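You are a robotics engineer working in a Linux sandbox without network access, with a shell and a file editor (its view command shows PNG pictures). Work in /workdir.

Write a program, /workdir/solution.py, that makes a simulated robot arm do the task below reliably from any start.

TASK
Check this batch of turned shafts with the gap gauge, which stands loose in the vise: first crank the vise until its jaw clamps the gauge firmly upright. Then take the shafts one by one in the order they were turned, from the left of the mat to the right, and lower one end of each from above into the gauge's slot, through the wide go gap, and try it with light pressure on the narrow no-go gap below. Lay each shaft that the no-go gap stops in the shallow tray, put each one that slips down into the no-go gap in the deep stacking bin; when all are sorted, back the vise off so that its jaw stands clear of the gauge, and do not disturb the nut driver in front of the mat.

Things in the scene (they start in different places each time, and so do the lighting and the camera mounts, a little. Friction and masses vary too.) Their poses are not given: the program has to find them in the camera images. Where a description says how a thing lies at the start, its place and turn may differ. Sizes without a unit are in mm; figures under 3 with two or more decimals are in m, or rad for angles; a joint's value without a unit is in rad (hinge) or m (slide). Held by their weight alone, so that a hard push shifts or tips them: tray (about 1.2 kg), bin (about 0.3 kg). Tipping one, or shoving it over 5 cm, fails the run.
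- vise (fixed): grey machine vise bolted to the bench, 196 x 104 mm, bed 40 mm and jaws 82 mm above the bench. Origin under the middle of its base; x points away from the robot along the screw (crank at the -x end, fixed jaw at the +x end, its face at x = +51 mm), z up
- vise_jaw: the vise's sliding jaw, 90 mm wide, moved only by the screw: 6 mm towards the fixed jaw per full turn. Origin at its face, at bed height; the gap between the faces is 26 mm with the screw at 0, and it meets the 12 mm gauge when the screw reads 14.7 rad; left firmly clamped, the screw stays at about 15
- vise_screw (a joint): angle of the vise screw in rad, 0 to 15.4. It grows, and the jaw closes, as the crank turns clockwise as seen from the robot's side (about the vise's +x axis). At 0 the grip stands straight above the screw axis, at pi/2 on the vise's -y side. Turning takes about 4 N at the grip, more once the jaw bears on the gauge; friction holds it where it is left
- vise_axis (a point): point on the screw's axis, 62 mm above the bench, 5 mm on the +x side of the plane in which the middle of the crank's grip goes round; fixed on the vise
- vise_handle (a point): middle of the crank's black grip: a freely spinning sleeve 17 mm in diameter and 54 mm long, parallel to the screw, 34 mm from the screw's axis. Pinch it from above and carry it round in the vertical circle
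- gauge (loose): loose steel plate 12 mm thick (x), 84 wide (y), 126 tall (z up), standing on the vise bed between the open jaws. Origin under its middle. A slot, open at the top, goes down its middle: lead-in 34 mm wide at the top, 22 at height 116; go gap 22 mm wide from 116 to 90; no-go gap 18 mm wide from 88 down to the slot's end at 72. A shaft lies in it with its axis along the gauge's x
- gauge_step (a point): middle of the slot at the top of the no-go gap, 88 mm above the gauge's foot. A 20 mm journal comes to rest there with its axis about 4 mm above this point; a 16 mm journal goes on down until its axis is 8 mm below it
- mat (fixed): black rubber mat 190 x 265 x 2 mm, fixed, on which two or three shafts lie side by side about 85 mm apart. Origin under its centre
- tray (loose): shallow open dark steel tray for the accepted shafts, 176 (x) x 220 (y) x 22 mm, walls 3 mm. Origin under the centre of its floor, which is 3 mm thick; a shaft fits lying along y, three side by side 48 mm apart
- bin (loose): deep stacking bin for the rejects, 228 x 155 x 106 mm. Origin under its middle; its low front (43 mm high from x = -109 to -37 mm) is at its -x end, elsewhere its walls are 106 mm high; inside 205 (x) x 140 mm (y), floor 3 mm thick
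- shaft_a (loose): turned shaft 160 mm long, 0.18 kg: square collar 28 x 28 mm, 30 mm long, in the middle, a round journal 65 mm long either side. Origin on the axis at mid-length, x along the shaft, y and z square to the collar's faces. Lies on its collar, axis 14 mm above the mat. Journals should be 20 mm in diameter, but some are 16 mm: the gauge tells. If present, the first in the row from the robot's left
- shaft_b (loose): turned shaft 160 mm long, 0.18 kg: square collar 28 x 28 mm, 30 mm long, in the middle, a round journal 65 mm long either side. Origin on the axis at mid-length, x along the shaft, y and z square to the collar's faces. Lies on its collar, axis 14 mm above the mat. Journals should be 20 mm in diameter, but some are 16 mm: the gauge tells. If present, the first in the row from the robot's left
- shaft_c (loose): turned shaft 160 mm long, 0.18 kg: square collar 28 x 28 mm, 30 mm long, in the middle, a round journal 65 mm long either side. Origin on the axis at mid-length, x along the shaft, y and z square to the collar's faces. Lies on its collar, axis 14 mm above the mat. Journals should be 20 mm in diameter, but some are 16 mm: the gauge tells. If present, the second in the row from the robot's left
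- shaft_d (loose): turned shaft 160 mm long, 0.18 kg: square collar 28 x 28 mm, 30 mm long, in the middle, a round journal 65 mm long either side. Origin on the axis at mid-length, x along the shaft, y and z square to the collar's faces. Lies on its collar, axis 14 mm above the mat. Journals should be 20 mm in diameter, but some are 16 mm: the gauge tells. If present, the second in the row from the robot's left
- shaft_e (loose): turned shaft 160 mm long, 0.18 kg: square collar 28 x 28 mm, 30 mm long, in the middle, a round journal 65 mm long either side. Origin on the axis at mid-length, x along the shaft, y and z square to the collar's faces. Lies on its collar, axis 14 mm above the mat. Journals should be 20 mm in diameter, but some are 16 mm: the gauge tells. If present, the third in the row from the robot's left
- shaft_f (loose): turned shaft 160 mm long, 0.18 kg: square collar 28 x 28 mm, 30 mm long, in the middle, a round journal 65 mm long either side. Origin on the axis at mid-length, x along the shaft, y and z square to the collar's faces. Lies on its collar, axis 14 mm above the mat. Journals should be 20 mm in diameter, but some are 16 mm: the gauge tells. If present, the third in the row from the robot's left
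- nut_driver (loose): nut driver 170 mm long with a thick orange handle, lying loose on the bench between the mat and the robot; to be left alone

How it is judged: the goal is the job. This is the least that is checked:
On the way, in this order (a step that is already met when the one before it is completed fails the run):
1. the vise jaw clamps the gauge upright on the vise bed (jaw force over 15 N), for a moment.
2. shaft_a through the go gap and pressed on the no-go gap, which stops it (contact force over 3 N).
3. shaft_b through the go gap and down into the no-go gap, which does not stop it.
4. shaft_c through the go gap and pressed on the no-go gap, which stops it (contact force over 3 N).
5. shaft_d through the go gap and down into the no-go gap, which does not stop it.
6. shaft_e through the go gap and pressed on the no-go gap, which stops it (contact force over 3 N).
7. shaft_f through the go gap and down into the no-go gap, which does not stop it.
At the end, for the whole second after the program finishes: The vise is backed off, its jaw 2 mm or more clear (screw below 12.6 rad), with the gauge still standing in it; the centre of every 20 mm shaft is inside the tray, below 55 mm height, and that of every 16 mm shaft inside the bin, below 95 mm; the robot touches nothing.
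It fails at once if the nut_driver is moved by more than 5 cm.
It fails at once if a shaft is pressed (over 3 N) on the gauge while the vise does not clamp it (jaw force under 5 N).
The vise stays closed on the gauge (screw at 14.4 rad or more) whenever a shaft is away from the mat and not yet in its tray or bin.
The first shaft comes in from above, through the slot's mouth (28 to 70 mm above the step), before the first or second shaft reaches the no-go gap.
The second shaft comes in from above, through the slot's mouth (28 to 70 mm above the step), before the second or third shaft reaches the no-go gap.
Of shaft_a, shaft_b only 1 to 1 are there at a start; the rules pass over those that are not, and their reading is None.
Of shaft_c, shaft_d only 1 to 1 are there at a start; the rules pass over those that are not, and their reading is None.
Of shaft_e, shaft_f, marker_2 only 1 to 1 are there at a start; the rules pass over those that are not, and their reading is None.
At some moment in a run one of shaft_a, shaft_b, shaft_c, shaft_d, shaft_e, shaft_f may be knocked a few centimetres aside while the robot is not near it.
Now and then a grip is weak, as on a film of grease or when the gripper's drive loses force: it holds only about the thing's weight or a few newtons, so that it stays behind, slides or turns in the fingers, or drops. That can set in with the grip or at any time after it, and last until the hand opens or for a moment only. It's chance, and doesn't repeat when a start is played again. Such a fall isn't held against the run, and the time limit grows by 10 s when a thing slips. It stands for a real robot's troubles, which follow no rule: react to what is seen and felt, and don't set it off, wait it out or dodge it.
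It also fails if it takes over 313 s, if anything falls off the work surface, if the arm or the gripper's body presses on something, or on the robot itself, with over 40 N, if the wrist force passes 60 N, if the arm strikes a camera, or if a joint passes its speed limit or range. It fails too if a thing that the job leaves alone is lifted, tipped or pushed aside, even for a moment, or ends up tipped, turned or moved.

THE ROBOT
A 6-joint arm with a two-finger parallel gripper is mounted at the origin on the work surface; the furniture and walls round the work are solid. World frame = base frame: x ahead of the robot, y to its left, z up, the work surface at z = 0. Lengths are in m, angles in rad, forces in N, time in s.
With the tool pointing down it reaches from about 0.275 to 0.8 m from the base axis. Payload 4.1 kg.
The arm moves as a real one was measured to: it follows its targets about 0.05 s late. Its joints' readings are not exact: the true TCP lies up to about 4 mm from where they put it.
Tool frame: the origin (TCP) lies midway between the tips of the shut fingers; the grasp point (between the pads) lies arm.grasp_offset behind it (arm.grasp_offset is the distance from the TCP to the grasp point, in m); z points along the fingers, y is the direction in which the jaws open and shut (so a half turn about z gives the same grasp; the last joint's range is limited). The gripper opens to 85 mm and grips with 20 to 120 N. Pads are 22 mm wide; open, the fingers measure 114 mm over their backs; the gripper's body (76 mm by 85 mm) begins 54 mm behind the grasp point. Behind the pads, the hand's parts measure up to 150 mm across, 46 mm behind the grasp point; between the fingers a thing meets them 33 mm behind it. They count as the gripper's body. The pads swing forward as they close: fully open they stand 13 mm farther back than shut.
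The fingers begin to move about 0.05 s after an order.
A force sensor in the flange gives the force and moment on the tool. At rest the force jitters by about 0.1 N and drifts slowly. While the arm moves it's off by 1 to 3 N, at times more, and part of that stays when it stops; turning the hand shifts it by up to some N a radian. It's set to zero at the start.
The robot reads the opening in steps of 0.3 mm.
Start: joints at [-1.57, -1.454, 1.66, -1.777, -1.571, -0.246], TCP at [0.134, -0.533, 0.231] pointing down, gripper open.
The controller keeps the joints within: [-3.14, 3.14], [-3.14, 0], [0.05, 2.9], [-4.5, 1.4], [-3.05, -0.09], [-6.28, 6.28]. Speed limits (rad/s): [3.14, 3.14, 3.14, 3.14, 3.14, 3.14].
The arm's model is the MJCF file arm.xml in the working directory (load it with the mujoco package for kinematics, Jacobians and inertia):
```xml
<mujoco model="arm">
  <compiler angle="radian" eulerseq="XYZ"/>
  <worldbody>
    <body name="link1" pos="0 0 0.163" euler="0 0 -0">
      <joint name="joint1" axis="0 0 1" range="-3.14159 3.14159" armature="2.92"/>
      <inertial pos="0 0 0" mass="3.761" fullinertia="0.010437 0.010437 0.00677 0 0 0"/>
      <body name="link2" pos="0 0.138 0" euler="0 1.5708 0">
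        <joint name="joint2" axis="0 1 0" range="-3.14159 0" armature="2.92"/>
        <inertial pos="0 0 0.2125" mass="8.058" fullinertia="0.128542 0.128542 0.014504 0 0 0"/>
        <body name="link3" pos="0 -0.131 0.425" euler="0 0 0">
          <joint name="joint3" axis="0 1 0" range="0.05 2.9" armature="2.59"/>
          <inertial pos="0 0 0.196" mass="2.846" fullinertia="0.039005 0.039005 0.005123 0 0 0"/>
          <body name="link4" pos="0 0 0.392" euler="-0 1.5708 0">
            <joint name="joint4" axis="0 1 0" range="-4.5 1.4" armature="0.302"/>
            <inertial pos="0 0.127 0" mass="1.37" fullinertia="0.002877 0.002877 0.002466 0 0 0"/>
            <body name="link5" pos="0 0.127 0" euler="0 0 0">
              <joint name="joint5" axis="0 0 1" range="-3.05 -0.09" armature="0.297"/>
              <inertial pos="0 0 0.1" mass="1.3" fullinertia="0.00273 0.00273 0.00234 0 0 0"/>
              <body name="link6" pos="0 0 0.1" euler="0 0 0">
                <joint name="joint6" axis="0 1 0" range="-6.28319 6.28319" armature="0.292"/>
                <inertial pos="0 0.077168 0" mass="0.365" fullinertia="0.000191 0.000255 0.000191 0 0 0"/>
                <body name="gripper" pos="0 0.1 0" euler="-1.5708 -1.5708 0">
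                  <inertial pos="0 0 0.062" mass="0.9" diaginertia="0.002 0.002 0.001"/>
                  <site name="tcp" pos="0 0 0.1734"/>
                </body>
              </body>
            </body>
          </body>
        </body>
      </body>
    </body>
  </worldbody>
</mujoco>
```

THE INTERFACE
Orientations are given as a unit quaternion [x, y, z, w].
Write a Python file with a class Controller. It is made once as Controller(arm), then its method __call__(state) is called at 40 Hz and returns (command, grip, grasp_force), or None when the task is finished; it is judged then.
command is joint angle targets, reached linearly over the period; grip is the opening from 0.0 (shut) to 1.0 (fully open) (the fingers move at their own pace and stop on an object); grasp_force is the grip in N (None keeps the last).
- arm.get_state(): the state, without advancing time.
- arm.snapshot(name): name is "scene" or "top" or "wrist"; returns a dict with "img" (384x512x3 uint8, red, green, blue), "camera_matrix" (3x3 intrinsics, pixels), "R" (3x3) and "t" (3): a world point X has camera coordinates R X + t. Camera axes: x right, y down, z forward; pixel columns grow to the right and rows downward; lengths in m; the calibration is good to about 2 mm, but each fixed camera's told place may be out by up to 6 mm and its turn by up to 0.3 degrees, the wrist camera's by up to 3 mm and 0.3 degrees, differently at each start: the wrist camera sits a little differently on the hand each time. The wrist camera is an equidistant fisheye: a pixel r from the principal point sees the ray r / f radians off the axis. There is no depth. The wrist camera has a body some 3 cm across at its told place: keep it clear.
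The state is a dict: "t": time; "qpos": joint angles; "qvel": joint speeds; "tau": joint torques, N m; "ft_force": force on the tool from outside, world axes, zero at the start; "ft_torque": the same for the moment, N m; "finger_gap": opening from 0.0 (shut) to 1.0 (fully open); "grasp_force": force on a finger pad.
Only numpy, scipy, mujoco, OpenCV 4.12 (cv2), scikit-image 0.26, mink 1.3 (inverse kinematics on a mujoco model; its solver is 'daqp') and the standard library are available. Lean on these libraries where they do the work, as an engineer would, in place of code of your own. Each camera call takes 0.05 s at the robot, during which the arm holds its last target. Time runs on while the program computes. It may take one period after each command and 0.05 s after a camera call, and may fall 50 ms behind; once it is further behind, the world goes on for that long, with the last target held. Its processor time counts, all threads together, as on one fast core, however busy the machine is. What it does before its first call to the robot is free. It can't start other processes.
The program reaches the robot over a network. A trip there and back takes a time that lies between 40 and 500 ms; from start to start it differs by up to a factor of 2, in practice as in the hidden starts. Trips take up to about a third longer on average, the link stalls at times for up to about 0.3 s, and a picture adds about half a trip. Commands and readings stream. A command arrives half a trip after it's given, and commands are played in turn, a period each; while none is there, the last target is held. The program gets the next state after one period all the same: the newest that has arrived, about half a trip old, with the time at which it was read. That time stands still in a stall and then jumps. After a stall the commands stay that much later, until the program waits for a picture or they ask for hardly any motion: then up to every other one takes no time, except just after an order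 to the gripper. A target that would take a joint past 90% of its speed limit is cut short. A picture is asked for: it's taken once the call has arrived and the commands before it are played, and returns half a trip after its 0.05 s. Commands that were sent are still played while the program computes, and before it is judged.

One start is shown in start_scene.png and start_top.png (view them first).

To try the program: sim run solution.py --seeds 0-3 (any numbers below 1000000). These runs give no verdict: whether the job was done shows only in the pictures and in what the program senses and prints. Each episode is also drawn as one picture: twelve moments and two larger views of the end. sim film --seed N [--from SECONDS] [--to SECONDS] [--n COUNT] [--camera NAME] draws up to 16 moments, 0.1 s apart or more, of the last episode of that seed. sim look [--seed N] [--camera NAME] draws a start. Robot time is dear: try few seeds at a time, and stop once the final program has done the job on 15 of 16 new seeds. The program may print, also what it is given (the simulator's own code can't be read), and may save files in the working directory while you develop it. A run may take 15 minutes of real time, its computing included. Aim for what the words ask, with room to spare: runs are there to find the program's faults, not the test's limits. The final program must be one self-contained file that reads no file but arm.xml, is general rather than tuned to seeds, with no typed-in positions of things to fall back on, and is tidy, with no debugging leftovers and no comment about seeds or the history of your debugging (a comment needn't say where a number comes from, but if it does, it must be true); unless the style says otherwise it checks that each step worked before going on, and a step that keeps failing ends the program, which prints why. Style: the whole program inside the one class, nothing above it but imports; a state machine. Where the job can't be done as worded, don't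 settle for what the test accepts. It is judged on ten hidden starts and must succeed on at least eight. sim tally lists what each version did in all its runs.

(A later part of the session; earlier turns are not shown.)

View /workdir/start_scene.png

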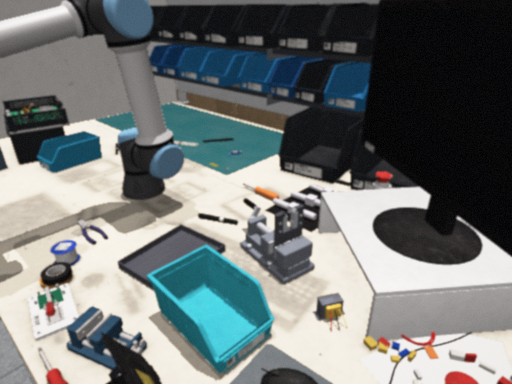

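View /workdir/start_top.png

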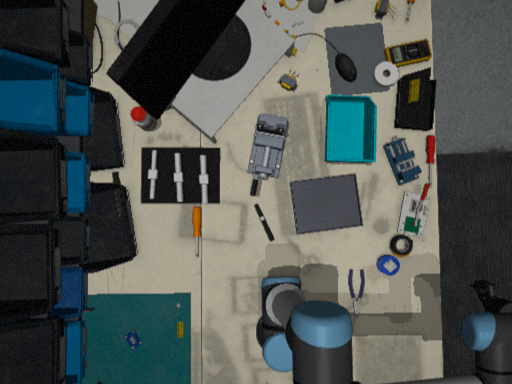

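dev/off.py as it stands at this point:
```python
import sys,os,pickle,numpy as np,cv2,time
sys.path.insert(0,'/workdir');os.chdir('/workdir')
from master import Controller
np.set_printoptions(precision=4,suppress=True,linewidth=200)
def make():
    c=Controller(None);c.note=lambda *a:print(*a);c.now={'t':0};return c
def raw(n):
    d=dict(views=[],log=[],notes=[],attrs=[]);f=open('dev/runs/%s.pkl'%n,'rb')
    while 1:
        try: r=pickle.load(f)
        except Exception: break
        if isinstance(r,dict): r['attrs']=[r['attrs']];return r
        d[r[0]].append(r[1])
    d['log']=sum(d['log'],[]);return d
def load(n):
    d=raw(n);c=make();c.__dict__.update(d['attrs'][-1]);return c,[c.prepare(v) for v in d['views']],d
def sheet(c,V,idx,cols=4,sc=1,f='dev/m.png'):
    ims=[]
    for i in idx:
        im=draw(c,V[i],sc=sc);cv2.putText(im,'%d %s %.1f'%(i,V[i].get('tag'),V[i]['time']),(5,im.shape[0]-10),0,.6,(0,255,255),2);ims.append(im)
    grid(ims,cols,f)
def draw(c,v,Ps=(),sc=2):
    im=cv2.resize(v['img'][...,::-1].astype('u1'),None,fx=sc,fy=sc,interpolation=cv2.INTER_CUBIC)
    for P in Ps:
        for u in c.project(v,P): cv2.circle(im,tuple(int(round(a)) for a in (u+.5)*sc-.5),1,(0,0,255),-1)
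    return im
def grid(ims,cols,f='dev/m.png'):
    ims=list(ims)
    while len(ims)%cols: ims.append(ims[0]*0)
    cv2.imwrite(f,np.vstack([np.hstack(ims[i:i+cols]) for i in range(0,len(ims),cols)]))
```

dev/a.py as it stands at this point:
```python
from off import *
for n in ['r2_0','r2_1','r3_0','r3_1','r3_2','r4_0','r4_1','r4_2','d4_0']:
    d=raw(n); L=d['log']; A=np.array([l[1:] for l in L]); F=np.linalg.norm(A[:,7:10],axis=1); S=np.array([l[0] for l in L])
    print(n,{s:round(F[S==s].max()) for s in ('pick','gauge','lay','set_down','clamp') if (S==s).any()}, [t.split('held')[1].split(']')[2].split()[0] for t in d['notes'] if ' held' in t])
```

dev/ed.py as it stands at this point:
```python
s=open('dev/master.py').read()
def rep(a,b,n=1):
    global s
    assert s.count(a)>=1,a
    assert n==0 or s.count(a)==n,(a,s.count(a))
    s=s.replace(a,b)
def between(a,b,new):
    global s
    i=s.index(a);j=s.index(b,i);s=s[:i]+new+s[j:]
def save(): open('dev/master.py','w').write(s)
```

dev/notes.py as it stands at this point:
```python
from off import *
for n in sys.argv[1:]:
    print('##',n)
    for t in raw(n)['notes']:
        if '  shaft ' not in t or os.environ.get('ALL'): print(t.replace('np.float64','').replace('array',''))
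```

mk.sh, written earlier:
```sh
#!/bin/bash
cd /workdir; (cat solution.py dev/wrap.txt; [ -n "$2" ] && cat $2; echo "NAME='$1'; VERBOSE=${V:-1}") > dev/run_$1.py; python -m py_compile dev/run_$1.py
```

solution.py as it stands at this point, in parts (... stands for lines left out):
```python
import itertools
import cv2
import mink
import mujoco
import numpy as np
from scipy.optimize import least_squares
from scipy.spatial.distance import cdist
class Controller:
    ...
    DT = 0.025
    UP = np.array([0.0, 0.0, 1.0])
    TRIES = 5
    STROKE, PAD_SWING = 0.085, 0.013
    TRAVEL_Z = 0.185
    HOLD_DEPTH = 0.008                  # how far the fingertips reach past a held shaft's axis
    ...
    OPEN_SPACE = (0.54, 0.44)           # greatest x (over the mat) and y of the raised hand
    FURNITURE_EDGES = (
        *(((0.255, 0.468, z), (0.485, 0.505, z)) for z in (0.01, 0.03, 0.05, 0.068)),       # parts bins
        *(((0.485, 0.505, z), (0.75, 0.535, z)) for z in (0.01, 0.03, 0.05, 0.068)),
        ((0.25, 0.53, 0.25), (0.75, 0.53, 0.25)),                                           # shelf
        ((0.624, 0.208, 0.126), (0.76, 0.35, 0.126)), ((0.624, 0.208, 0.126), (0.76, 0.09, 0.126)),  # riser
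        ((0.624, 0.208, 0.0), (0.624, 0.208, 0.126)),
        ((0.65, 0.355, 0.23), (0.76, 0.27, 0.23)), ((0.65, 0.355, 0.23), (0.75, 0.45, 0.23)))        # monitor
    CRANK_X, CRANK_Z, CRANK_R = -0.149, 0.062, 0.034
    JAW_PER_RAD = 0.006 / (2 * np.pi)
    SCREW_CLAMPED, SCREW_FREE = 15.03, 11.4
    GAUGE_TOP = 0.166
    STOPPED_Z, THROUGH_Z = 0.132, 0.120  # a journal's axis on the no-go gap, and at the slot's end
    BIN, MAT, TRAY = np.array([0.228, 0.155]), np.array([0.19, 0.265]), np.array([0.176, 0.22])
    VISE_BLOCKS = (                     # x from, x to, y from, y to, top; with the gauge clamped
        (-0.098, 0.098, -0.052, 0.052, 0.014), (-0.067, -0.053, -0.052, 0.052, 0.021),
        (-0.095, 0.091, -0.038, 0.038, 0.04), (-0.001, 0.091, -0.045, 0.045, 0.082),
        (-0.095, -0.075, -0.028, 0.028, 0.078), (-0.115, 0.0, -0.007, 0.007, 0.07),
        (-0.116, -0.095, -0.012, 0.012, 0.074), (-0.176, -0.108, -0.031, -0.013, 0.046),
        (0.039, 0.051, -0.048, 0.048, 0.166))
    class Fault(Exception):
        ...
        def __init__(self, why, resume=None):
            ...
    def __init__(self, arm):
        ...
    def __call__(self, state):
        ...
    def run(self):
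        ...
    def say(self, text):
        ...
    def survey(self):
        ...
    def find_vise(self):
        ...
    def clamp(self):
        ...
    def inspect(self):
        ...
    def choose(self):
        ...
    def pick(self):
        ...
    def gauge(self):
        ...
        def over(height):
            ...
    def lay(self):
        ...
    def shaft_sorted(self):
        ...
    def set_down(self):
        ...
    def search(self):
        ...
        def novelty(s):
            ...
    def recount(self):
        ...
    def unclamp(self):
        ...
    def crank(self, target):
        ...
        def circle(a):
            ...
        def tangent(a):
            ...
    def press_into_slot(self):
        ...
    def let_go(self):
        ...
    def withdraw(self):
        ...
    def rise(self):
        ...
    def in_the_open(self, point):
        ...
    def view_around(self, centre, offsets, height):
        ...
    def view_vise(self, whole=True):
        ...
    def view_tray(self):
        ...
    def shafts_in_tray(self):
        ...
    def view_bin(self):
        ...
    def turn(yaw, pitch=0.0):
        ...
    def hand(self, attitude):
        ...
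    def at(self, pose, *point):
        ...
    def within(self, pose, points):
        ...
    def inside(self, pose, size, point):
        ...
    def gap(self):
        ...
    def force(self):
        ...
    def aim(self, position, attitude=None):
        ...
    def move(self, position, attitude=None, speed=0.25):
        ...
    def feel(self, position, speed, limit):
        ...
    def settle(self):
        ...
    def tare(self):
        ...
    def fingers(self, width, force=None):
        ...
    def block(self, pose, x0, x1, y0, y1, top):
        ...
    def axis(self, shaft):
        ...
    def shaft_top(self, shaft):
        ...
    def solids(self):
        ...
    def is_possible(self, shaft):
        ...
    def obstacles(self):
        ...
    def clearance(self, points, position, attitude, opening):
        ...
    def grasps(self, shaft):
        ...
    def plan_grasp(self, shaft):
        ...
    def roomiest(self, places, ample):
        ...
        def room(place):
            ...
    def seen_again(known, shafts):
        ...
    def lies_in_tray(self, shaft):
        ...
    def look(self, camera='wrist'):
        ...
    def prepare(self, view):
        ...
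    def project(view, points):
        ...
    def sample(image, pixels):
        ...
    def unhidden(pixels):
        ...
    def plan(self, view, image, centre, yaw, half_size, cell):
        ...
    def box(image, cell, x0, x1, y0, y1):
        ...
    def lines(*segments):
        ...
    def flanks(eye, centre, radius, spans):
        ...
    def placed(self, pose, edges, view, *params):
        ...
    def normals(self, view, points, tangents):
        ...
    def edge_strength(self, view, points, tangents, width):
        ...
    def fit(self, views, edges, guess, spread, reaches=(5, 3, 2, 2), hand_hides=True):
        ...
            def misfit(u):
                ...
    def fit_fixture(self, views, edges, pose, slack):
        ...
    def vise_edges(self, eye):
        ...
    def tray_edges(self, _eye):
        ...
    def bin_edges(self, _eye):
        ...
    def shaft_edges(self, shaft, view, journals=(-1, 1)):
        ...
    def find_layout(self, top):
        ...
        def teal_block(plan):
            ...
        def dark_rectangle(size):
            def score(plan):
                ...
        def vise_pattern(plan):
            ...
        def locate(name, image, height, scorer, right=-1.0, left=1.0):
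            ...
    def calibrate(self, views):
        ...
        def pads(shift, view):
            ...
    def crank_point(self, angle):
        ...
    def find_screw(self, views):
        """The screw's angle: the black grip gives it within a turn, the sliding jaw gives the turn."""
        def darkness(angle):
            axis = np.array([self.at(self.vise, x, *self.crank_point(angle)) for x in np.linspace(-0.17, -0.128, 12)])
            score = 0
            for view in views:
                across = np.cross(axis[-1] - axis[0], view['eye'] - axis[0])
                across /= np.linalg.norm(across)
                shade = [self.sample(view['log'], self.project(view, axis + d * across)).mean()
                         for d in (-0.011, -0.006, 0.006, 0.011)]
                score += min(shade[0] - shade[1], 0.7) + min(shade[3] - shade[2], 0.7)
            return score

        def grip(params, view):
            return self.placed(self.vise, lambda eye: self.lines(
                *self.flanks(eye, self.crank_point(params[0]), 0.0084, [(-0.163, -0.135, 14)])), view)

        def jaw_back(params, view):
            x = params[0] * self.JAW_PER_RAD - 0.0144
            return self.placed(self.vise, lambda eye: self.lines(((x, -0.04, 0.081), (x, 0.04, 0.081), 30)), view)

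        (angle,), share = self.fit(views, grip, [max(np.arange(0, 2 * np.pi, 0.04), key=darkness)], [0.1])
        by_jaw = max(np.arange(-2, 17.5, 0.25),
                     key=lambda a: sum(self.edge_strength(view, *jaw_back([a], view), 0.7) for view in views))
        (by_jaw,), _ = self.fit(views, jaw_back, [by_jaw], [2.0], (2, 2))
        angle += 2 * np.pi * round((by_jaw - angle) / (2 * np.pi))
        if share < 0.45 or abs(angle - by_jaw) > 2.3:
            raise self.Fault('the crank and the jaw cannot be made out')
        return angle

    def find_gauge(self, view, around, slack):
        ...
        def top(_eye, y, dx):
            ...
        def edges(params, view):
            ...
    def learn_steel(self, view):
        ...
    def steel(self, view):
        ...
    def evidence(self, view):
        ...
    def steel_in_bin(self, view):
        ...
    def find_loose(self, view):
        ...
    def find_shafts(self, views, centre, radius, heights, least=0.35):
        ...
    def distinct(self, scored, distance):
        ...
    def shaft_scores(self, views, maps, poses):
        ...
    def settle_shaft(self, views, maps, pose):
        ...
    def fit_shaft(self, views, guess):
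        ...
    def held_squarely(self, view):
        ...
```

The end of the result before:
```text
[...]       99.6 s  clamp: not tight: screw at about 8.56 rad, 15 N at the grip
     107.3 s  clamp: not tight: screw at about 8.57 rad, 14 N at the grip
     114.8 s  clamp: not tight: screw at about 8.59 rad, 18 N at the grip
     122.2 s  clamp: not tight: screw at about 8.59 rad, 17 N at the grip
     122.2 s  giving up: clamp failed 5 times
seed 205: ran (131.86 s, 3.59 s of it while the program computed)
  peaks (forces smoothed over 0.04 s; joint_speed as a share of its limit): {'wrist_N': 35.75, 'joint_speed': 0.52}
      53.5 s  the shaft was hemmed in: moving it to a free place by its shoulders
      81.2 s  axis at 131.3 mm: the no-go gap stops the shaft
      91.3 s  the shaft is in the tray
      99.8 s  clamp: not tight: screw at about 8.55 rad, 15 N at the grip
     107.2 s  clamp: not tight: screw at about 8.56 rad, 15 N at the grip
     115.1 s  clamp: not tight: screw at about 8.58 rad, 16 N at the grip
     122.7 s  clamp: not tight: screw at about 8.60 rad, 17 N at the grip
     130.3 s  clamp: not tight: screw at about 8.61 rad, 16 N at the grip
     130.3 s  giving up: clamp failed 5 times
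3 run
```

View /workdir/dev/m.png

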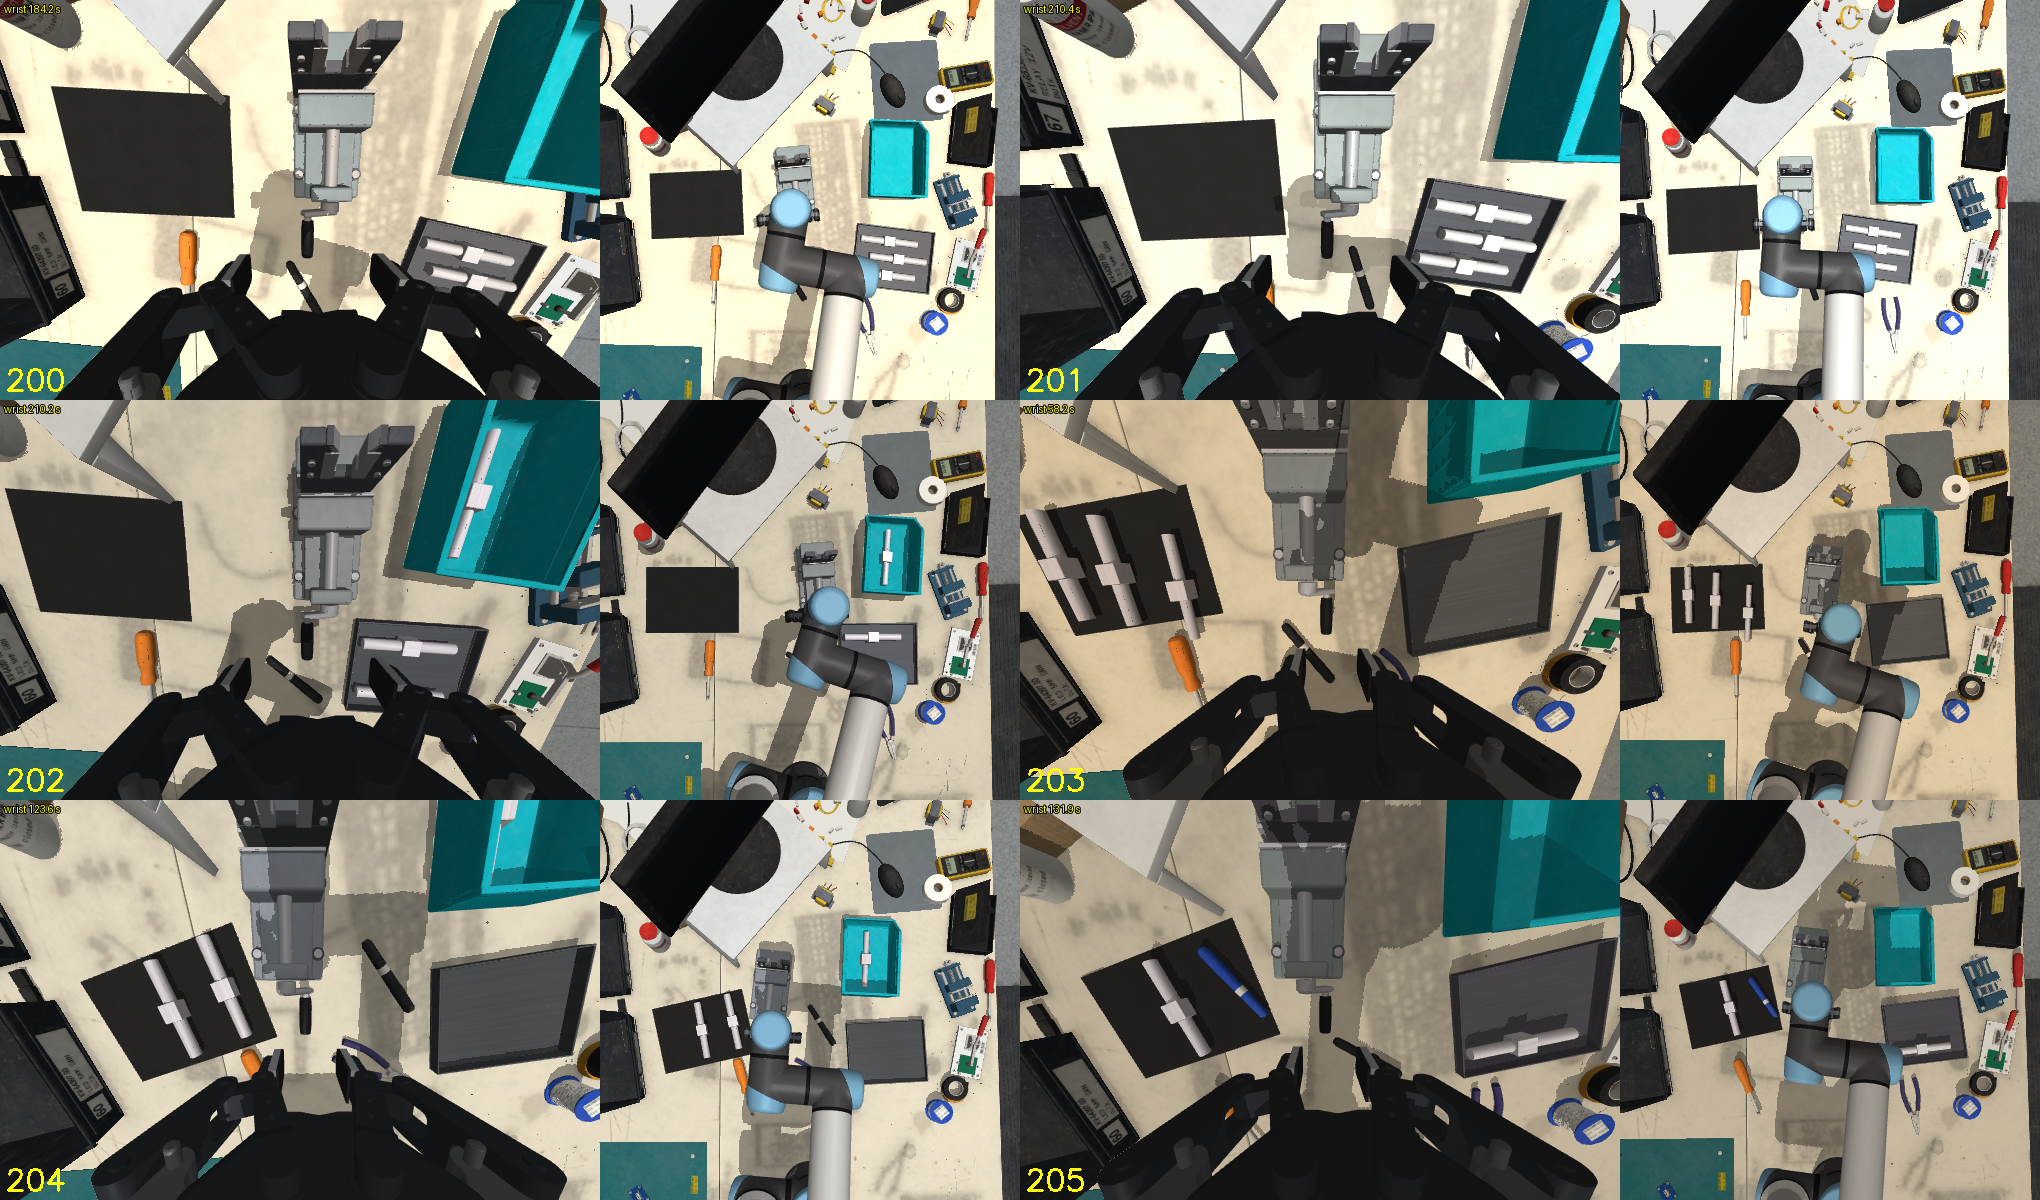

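```bash
cd /workdir && cat > dev/e4.txt <<'E'
    def clamp(s):
        return 'done'
        yield
E
V=1 dev/mk.sh e4 dev/e4.txt; sim run dev/run_e4.py --seeds 203-205 | grep -E "LOG|screw|vise "; sim film --seed 202 --from 40 --to 58 --n 6 --camera wrist
```

```text
    LOG e4_2
       7.0 [3] vise [ 0.5837  0.0148  0.0034 -0.0997] 0.8317
       7.0 [3] screw -1.0396 -0.4557 0.7857
    LOG e4_0
       7.1 [3] vise [ 0.5724  0.1079  0.0021 -0.1012] 0.8267
       7.1 [3] screw 6.8221 6.8621 0.9524
    LOG e4_1
       7.5 [3] vise [ 0.6223  0.076   0.002  -0.1165] 0.854
       7.5 [3] screw 3.3216 3.1805 1.0
picture: /workdir/pics/part_3_202.png
```

```bash
cd /workdir && cat > dev/a.py <<'E'
from off import *
ims=[]
for n,ii in (('e4_2',(1,2,3)),('e4_0',(1,2,3)),('r2_0',(4,5,6)),):
    c,V,d=load(n)
    if n[0]=='e':
        vs=[c.prepare(v) for v in V[1:4]]; c.calibrate(vs); c.vise,_=c.fit_fixture(vs,c.vise_edges,c.vise,0.02)
    a=c.find_screw([c.prepare(V[i]) for i in ii])
    for i in ii:
        v=c.prepare(V[i]); P=[]
        for b in (a,a+2*np.pi):
            x=b*c.JAW_PER_RAD-0.0144; P.append(c.placed(c.vise,lambda e:c.lines(((x,-.04,.081),(x,.04,.081),6)),v)[0])
        u=c.project(v,c.at(c.vise,-0.005,0,.081))*5; im=draw(c,v,P,sc=5); x,y=u.astype(int); y=max(y,250)
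        ims.append(im[y-250:y+250,x-300:x+300])
grid(ims,3)
E
python dev/a.py
```

View /workdir/dev/m.png

View /workdir/pics/part_3_202.png

```text
camera [ 0.0014 -0.0004 -0.0044] 0.8103448275862069
screw -1.0396227232873994 -0.4557484224926881 0.7857142857142857
camera [ 0.0008  0.0009 -0.0023] 0.8017241379310345
screw 6.822061520584087 6.8620655695251385 0.9523809523809523
screw 14.944875300945323 14.432417873223296 1.0
```

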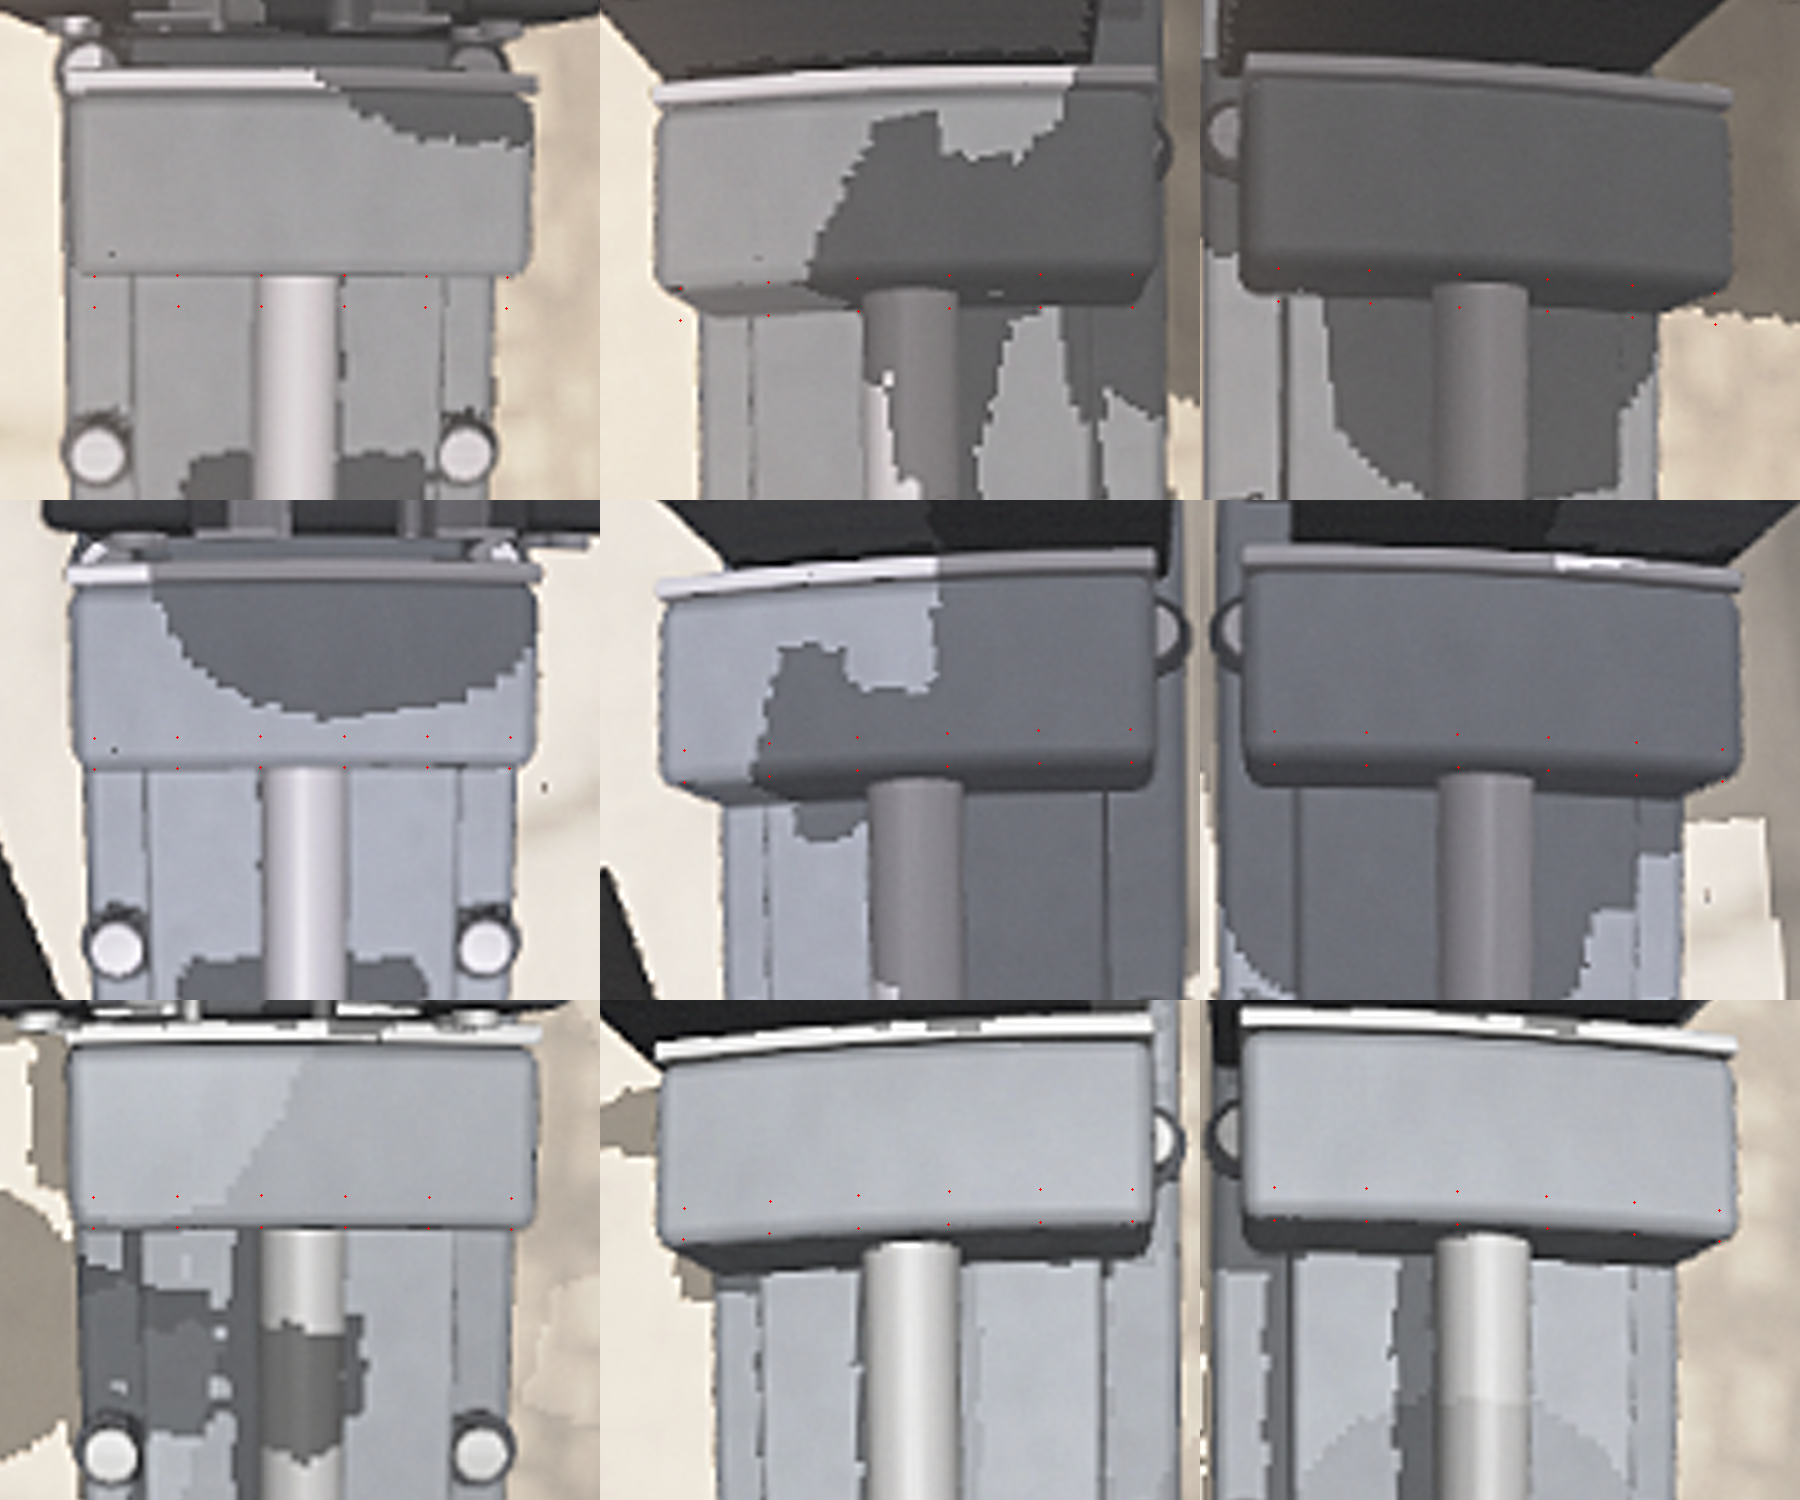

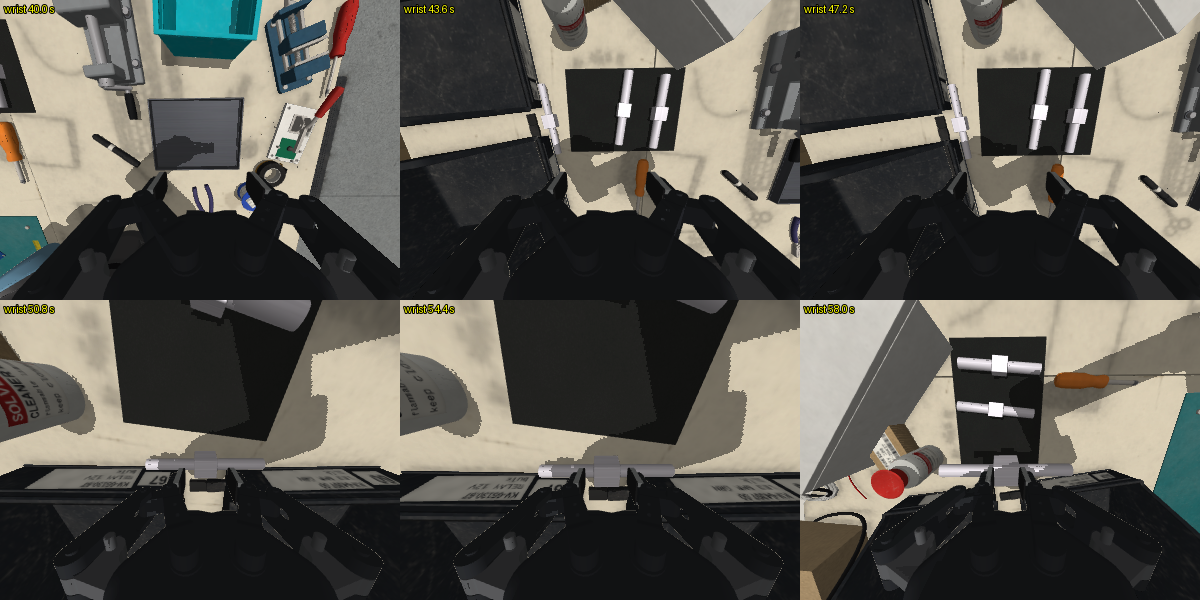

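```bash
cd /workdir && cat > dev/a.py <<'E'
from off import *
import re
sets=[]
for n in ['e4_0','e4_1','e4_2','r2_0','r2_1','r3_0','r3_1','r3_2','r4_0','r4_1','r4_2','d4_0','r1_0','r1_1','d1_0','d2_1','d3_0']:
    c,V,d=load(n); c.note=lambda *a:0
    if n[0]=='e':
        vs=[c.prepare(v) for v in V[1:4]]; c.calibrate(vs); c.vise,_=c.fit_fixture(vs,c.vise_edges,c.vise,0.02)
    for t in d['notes']:
        m=re.search(r'\[(\d+)\] screw (\S+)',t)
        if m:
            i,a=int(m[1]),float(m[2]); a+=2*np.pi*(a<-.5)
            ii=[j for j in (i-2,i-1,i) if np.linalg.norm(c.within(c.vise,V[j]['tcp'])[1])<0.06 and V[i]['time']-V[j]['time']<3.2 and j>0]
            sets.append((n,c.vise,c.camera_shift,c.steel_look if i>9 else None,a,[{k:V[j][k] for k in ('img','R','t','camera_matrix','fisheye','tcp','tool')} for j in ii]))
pickle.dump(sets,open('dev/screws.pkl','wb')); print(len(sets),[round(s[4],1) for s in sets if s[4]<10])
rows=[];c=make()
for n,c.vise,c.camera_shift,c.steel_look,a,vs in sets:
    for v in vs:
        v=c.prepare(v); xs=np.arange(-0.03,0.045,0.0001)+a*c.JAW_PER_RAD
        P=np.array([[(x,y,.082) for x in xs] for y in np.linspace(-.04,.04,21)])@c.turn(c.vise[3]).T+c.vise[:3]
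        rows+= [c.sample(v['log'],c.project(v,P)).mean(0)]*4
R=np.array(rows); im=np.clip((R-3.6)*125,0,255).astype('u1'); im=cv2.cvtColor(cv2.resize(im,None,fx=2,fy=1),cv2.COLOR_GRAY2BGR)
for x in range(-30,45,5): cv2.putText(im,str(x),((x+30)*20,15),0,.5,(0,0,255)); im[:30,(x+30)*20]=(0,0,255)
cv2.imwrite('dev/m.png',im)
E
python dev/a.py
```

View /workdir/dev/m.png

```text
79 [6.8, 3.3, 5.2, 2.4, 4.5, 6.5, 5.5, 4.8, 2.0, 2.6, 4.6, 3.4, 3.9, 6.0, 4.3, 2.9, 3.4]
```

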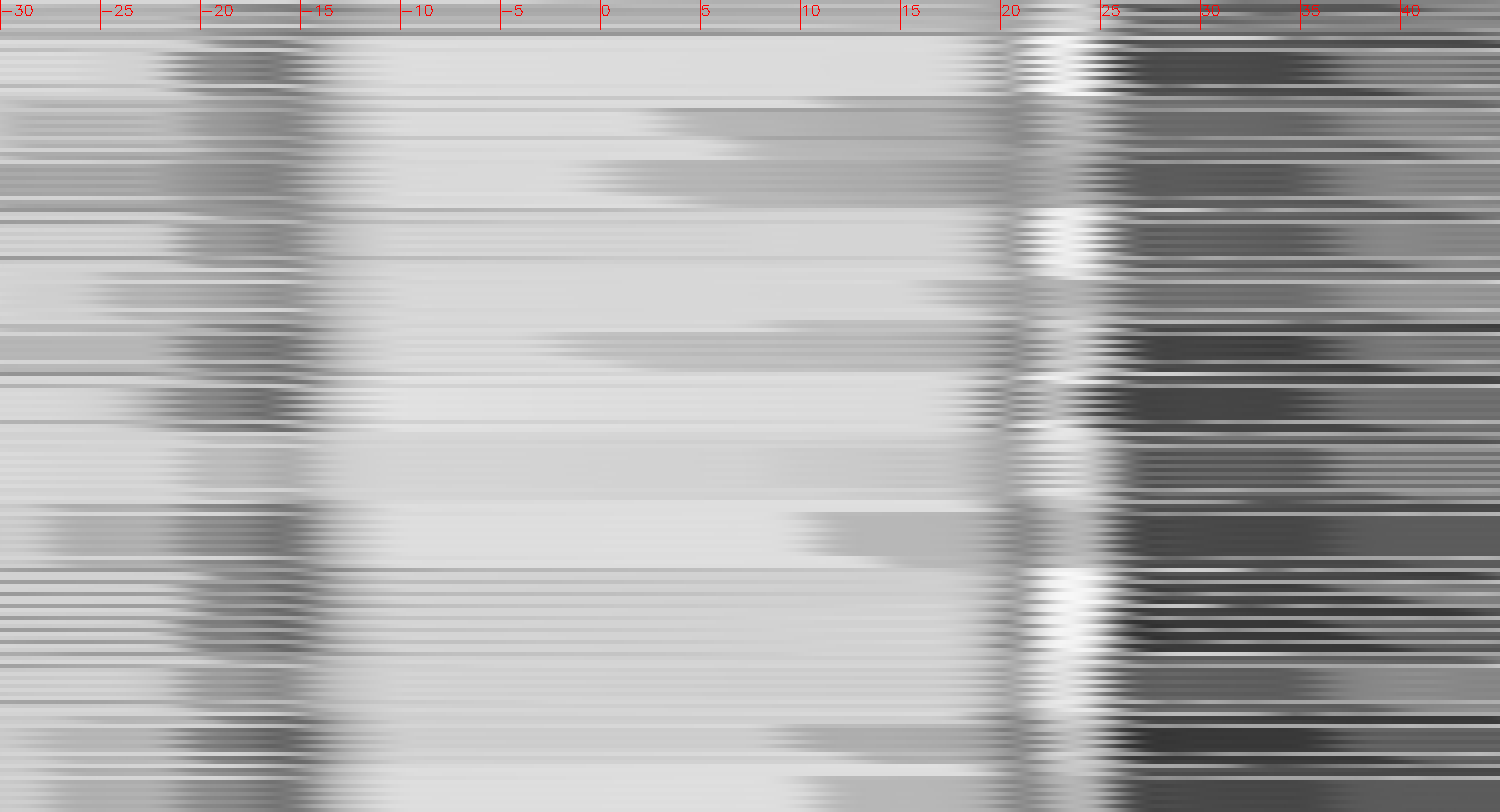

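```bash
cd /workdir && cat > dev/x.py <<'E'
from ed import *
between("        def jaw_back(params","        return angle\n",'''        def jaw_likeness(angle):
            """The jaw's face plate is a light strip between two dark ones, and its back is darker than its top."""
            lines = np.array([[self.at(self.vise, x + angle * self.JAW_PER_RAD, y, 0.082)
                               for y in np.linspace(-0.04, 0.04, 21)] for x in (0.0233, 0.0203, 0.027, -0.011, -0.016)])
            plate, groove, beyond, top, back = np.concatenate(
                [self.sample(view['log'], self.project(view, lines)) for view in views], axis=1)
            return np.clip([plate - groove, plate - beyond, top - back], -0.25, 0.25).mean()

        (angle,), share = self.fit(views, grip, [max(np.arange(0, 2 * np.pi, 0.04), key=darkness)], [0.1])
        angle = max((a for a in angle + 2 * np.pi * np.arange(-1, 4) if -0.3 < a < 15.7), key=jaw_likeness)
        self.note('screw', angle, share, [round(float(jaw_likeness(angle + k * 2 * np.pi)), 2) for k in (0, -2, -1, 1, 2)])
        if share < 0.45 or jaw_likeness(angle) < 0.08:
            raise self.Fault('the crank and the jaw cannot be made out')
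''')
save()
E
PYTHONPATH=dev python dev/x.py
cat > dev/a.py <<'E'
from off import *
c=make(); o=[]; c.note=lambda *a:o.append(a)
for n,c.vise,c.camera_shift,c.steel_look,a,vs in pickle.load(open('dev/screws.pkl','rb')):
    for sub in (vs,vs[-2:]):
        b=c.find_screw([c.prepare(v) for v in sub]); s=o[-1][3]
        if abs(a-b)>0.05 or s[0]-max(s[1:])<0.13 or s[0]<.14: print(n,len(sub),round(a,2),round(b,2),s)
S=np.array([x[3] for x in o]); print(S.min(0),S.max(0),(S[:,0]-S[:,1:].max(1)).min())
E
python dev/a.py
```

```text
r3_2 3 11.29 11.29 [0.15, -0.03, 0.05, -0.04, -0.0]
[ 0.15 -0.07 -0.06 -0.07 -0.1 ] [0.25 0.03 0.05 0.02 0.02] 0.09999999999999999
```

```bash
cd /workdir && V=0 dev/mk.sh r5; V=0 dev/mk.sh r6; (sim run dev/run_r5.py --seeds 203-204 > dev/o1 2>&1 &  sim run dev/run_r6.py --seeds 205 > dev/o2 2>&1; wait); cat dev/o1 dev/o2 | grep -v -E "vise tight|drawn|printed"; for n in r5_0 r5_1 r6_0; do python dev/notes.py $n | grep -E "screw [0-9]|grasp|gripped|layout|pick" | cut -c1-170; done
```

```text
seed 203: ran (176.07 s, 4.74 s of it while the program computed)
  peaks (forces smoothed over 0.04 s; joint_speed as a share of its limit): {'wrist_N': 35.52, 'joint_speed': 0.56}
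    LOG r5_1
      57.2 s  axis at 130.9 mm: the no-go gap stops the shaft
      67.2 s  the shaft is in the tray
      96.8 s  axis at 131.1 mm: the no-go gap stops the shaft
     109.9 s  the shaft is in the tray
     142.2 s  axis at 119.7 mm: the no-go gap passes the shaft
     149.0 s  the shaft is in the bin
     174.7 s  vise backed off: screw at 11.31 rad
     174.7 s  all shafts are sorted and the gauge is free
seed 204: ran (207.57 s, 6.1 s of it while the program computed)
  peaks (forces smoothed over 0.04 s; joint_speed as a share of its limit): {'wrist_N': 35.07, 'joint_speed': 0.56}
    LOG r5_0
      47.7 s  the shaft was hemmed in: moving it to a free place by its shoulders
      77.4 s  axis at 119.8 mm: the no-go gap passes the shaft
      84.0 s  the shaft is in the bin
     112.3 s  axis at 131.4 mm: the no-go gap stops the shaft
     122.1 s  the shaft is in the tray
     142.1 s  the shaft was hemmed in: moving it to a free place by its journal
     168.1 s  axis at 131.5 mm: the no-go gap stops the shaft
     180.9 s  the shaft is in the tray
     206.2 s  vise backed off: screw at 11.34 rad
     206.2 s  all shafts are sorted and the gauge is free
2 run
seed 205: ran (160.45 s, 4.34 s of it while the program computed)
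  peaks (forces smoothed over 0.04 s; joint_speed as a share of its limit): {'wrist_N': 35.57, 'joint_speed': 0.57}
    LOG r6_0
      53.5 s  the shaft was hemmed in: moving it to a free place by its shoulders
      81.2 s  axis at 131.3 mm: the no-go gap stops the shaft
      91.3 s  the shaft is in the tray
     120.1 s  axis at 131.5 mm: the no-go gap stops the shaft
     133.1 s  the shaft is in the tray
     159.0 s  vise backed off: screw at 11.31 rad
     159.0 s  all shafts are sorted and the gauge is free
1 run
   0.2 [0] layout [ 0.6475 -0.1669  0.     -0.0524] [0.4494 0.2959 0.     0.2094] [ 0.3883 -0.2191  0.      0.0524] [ 0.5772  0.1035  0.     -0.1047]
   7.1 [3] screw 6.8227 0.9643 [0.19, -0.0, -0.01, -0.01, -0.0]
  29.5 [6] screw 14.9578 1.0 [0.19, -0.01, 0.0, -0.03, -0.04]
  38.6 [12] pick [ 0.4685  0.3372  0.0186  0.1935 -0.0013  0.0081] 0.9384 0.9565
  38.6 [12] grasp (0.0005999999999999998, 0.004, ('shoulders', ([0.4681, 0.3388, 0.0261]), ([-1.3773, -0.2   , -0.    ]), 0.048))
  46.2 [12] gripped 0.0279 [-3.1597 -0.7565  5.2177] True [ 0.0001 -0.     -0.0003]
  59.6 [16] pick [ 0.4213  0.3861  0.019   0.2072 -0.0087  0.0082] 0.9701 0.9674
  59.6 [16] grasp (0.004, 0.004, ('flats', ([0.4213, 0.3861, 0.0101]), ([0.2072, 0.    , 0.    ]), 0.046))
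  64.0 [16] gripped 0.026 [-2.191  -3.126   7.1734] False [ 0.0002 -0.0001  0.0004]
  86.5 [21] screw 14.7977 1.0 [0.23, -0.01, -0.01, -0.03, -0.05]
  97.5 [24] pick [0.4483 0.3044 0.0182 0.203  0.0047 0.0102] 0.942 0.9783
  97.5 [24] grasp (0.004, 0.004, ('flats', ([0.4483, 0.3044, 0.0101]), ([0.203, 0.   , 0.   ]), 0.046))
 102.0 [24] gripped 0.026 [-2.7911 -2.5303  7.6703] False [ 0.0001 -0.0001  0.0003]
 125.2 [30] screw 14.8446 1.0 [0.23, -0.01, -0.01, -0.03, -0.05]
 136.0 [33] pick [0.4734 0.2167 0.0183 0.2356 0.0094 0.0102] 0.9312 0.9457
 136.0 [33] grasp (0.00164, 0.004, ('journal', ([0.5025, 0.2238, 0.0111]), ([0.2356, 0.    , 0.    ]), (0.03842791815368181)))
 140.6 [33] gripped 0.0164 [-1.6299 -0.8775  4.5009] False [ 0.0001 -0.0001  0.0002]
 153.5 [37] pick [ 0.4431  0.2747  0.0184  0.2169 -0.0059  0.0102] 0.9701 0.9891
 153.5 [37] grasp (0.004, 0.004, ('flats', ([0.4431, 0.2747, 0.0101]), ([0.2169, 0.    , 0.    ]), 0.046))
 158.0 [37] gripped 0.026 [-3.8808 -3.6472  9.568 ] False [ 0.0001 -0.0001  0.0003]
 191.1 [47] screw 14.8 1.0 [0.23, -0.01, -0.01, -0.03, -0.05]
 206.2 [50] screw 11.3371 0.8452 [0.19, 0.0, -0.01, -0.06, -0.02]
   0.2 [0] layout [ 0.6731 -0.2072  0.      0.0524] [0.534  0.3262 0.     0.0524] [ 0.4384 -0.2176  0.      0.1047] [ 0.5813  0.0276  0.     -0.1047]
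   7.1 [3] screw 5.2447 0.7857 [0.18, -0.0, -0.03, 0.01, 0.02]
  32.6 [6] screw 14.9706 1.0 [0.19, -0.01, -0.04, -0.02, -0.02]
  42.0 [12] pick [ 0.544   0.3961  0.0194  0.0512 -0.0072  0.01  ] 0.9638 0.9783
  42.0 [12] grasp (0.004, 0.004, ('flats', ([0.544 , 0.3961, 0.0113]), ([0.0512, 0.    , 0.    ]), 0.046))
  46.5 [12] gripped 0.026 [-0.4446 -0.5658  4.0524] False [0.0002 0.0001 0.0004]
  70.1 [18] screw 14.8341 1.0 [0.22, -0.01, -0.08, -0.01, -0.04]
  81.7 [21] pick [ 0.5286  0.318   0.0178 -0.0017  0.0051  0.0102] 0.9348 0.9239
  81.7 [21] grasp (0.004, 0.004, ('flats', ([0.5286, 0.318 , 0.0113]), ([-0.0017,  0.    ,  0.    ]), 0.046))
  86.4 [21] gripped 0.026 [-0.4107 -1.187   4.7339] False [0.0002 0.     0.0003]
 112.8 [27] screw 14.8436 1.0 [0.22, -0.01, -0.08, -0.01, -0.03]
 124.4 [30] pick [ 0.4953  0.2246  0.0191 -0.016  -0.0157  0.0079] 0.8442 0.7826
 124.4 [30] grasp (0.004, 0.004, ('flats', ([0.4953, 0.2246, 0.0113]), ([-0.016,  0.   ,  0.   ]), 0.046))
 128.9 [30] gripped 0.026 [-2.1381 -0.7524  6.4493] False [0.0002 0.     0.0003]
 159.4 [39] screw 14.8319 1.0 [0.22, -0.01, -0.08, -0.01, -0.03]
 174.7 [42] screw 11.3074 0.7857 [0.19, 0.0, -0.03, -0.02, -0.01]
   0.2 [0] layout [ 0.656 -0.18   0.     0.   ] [0.5034 0.3013 0.     0.2094] [ 0.4263 -0.2461  0.      0.1047] [ 0.6183  0.0754  0.     -0.1571]
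   7.6 [3] screw 3.3215 1.0 [0.19, 0.0, -0.02, -0.02, -0.02]
  35.4 [6] screw 14.9606 1.0 [0.2, -0.0, -0.03, -0.03, -0.0]
  44.5 [12] pick [ 0.5357  0.3464  0.0191  0.1629 -0.0023  0.0101] 0.9493 0.9348
  44.5 [12] grasp (0.001, 0.004, ('shoulders', ([0.5357, 0.3464, 0.0282]), ([-1.4079,  0.    , -0.    ]), 0.048))
  52.1 [12] gripped 0.0274 [-4.2931 -1.4889  6.356 ] True [ 0.0001  0.0001 -0.    ]
  66.2 [16] pick [ 0.4786  0.3774  0.0193  0.2075 -0.0104  0.0103] 0.9592 0.9457
  66.2 [16] grasp (0.004, 0.004, ('flats', ([0.4786, 0.3774, 0.0101]), ([0.2075, 0.    , 0.    ]), 0.046))
  70.7 [16] gripped 0.026 [-1.4771 -0.9213  5.1148] False [0.0001 0.0001 0.0003]
  94.1 [22] screw 14.806 1.0 [0.23, 0.0, -0.04, -0.07, -0.01]
 105.2 [25] pick [ 0.5021  0.2979  0.0192  0.2724 -0.0143  0.0103] 0.9457 0.9457
 105.2 [25] grasp (0.004, 0.004, ('flats', ([0.5021, 0.2979, 0.0101]), ([0.2724, 0.    , 0.    ]), 0.046))
 109.7 [25] gripped 0.026 [-2.3812  0.1713  6.2936] False [0.0001 0.0002 0.0003]
 143.7 [35] screw 14.8172 1.0 [0.23, 0.0, -0.04, -0.07, -0.01]
 159.0 [38] screw 11.3069 0.9048 [0.2, 0.0, -0.02, -0.06, -0.0]
```

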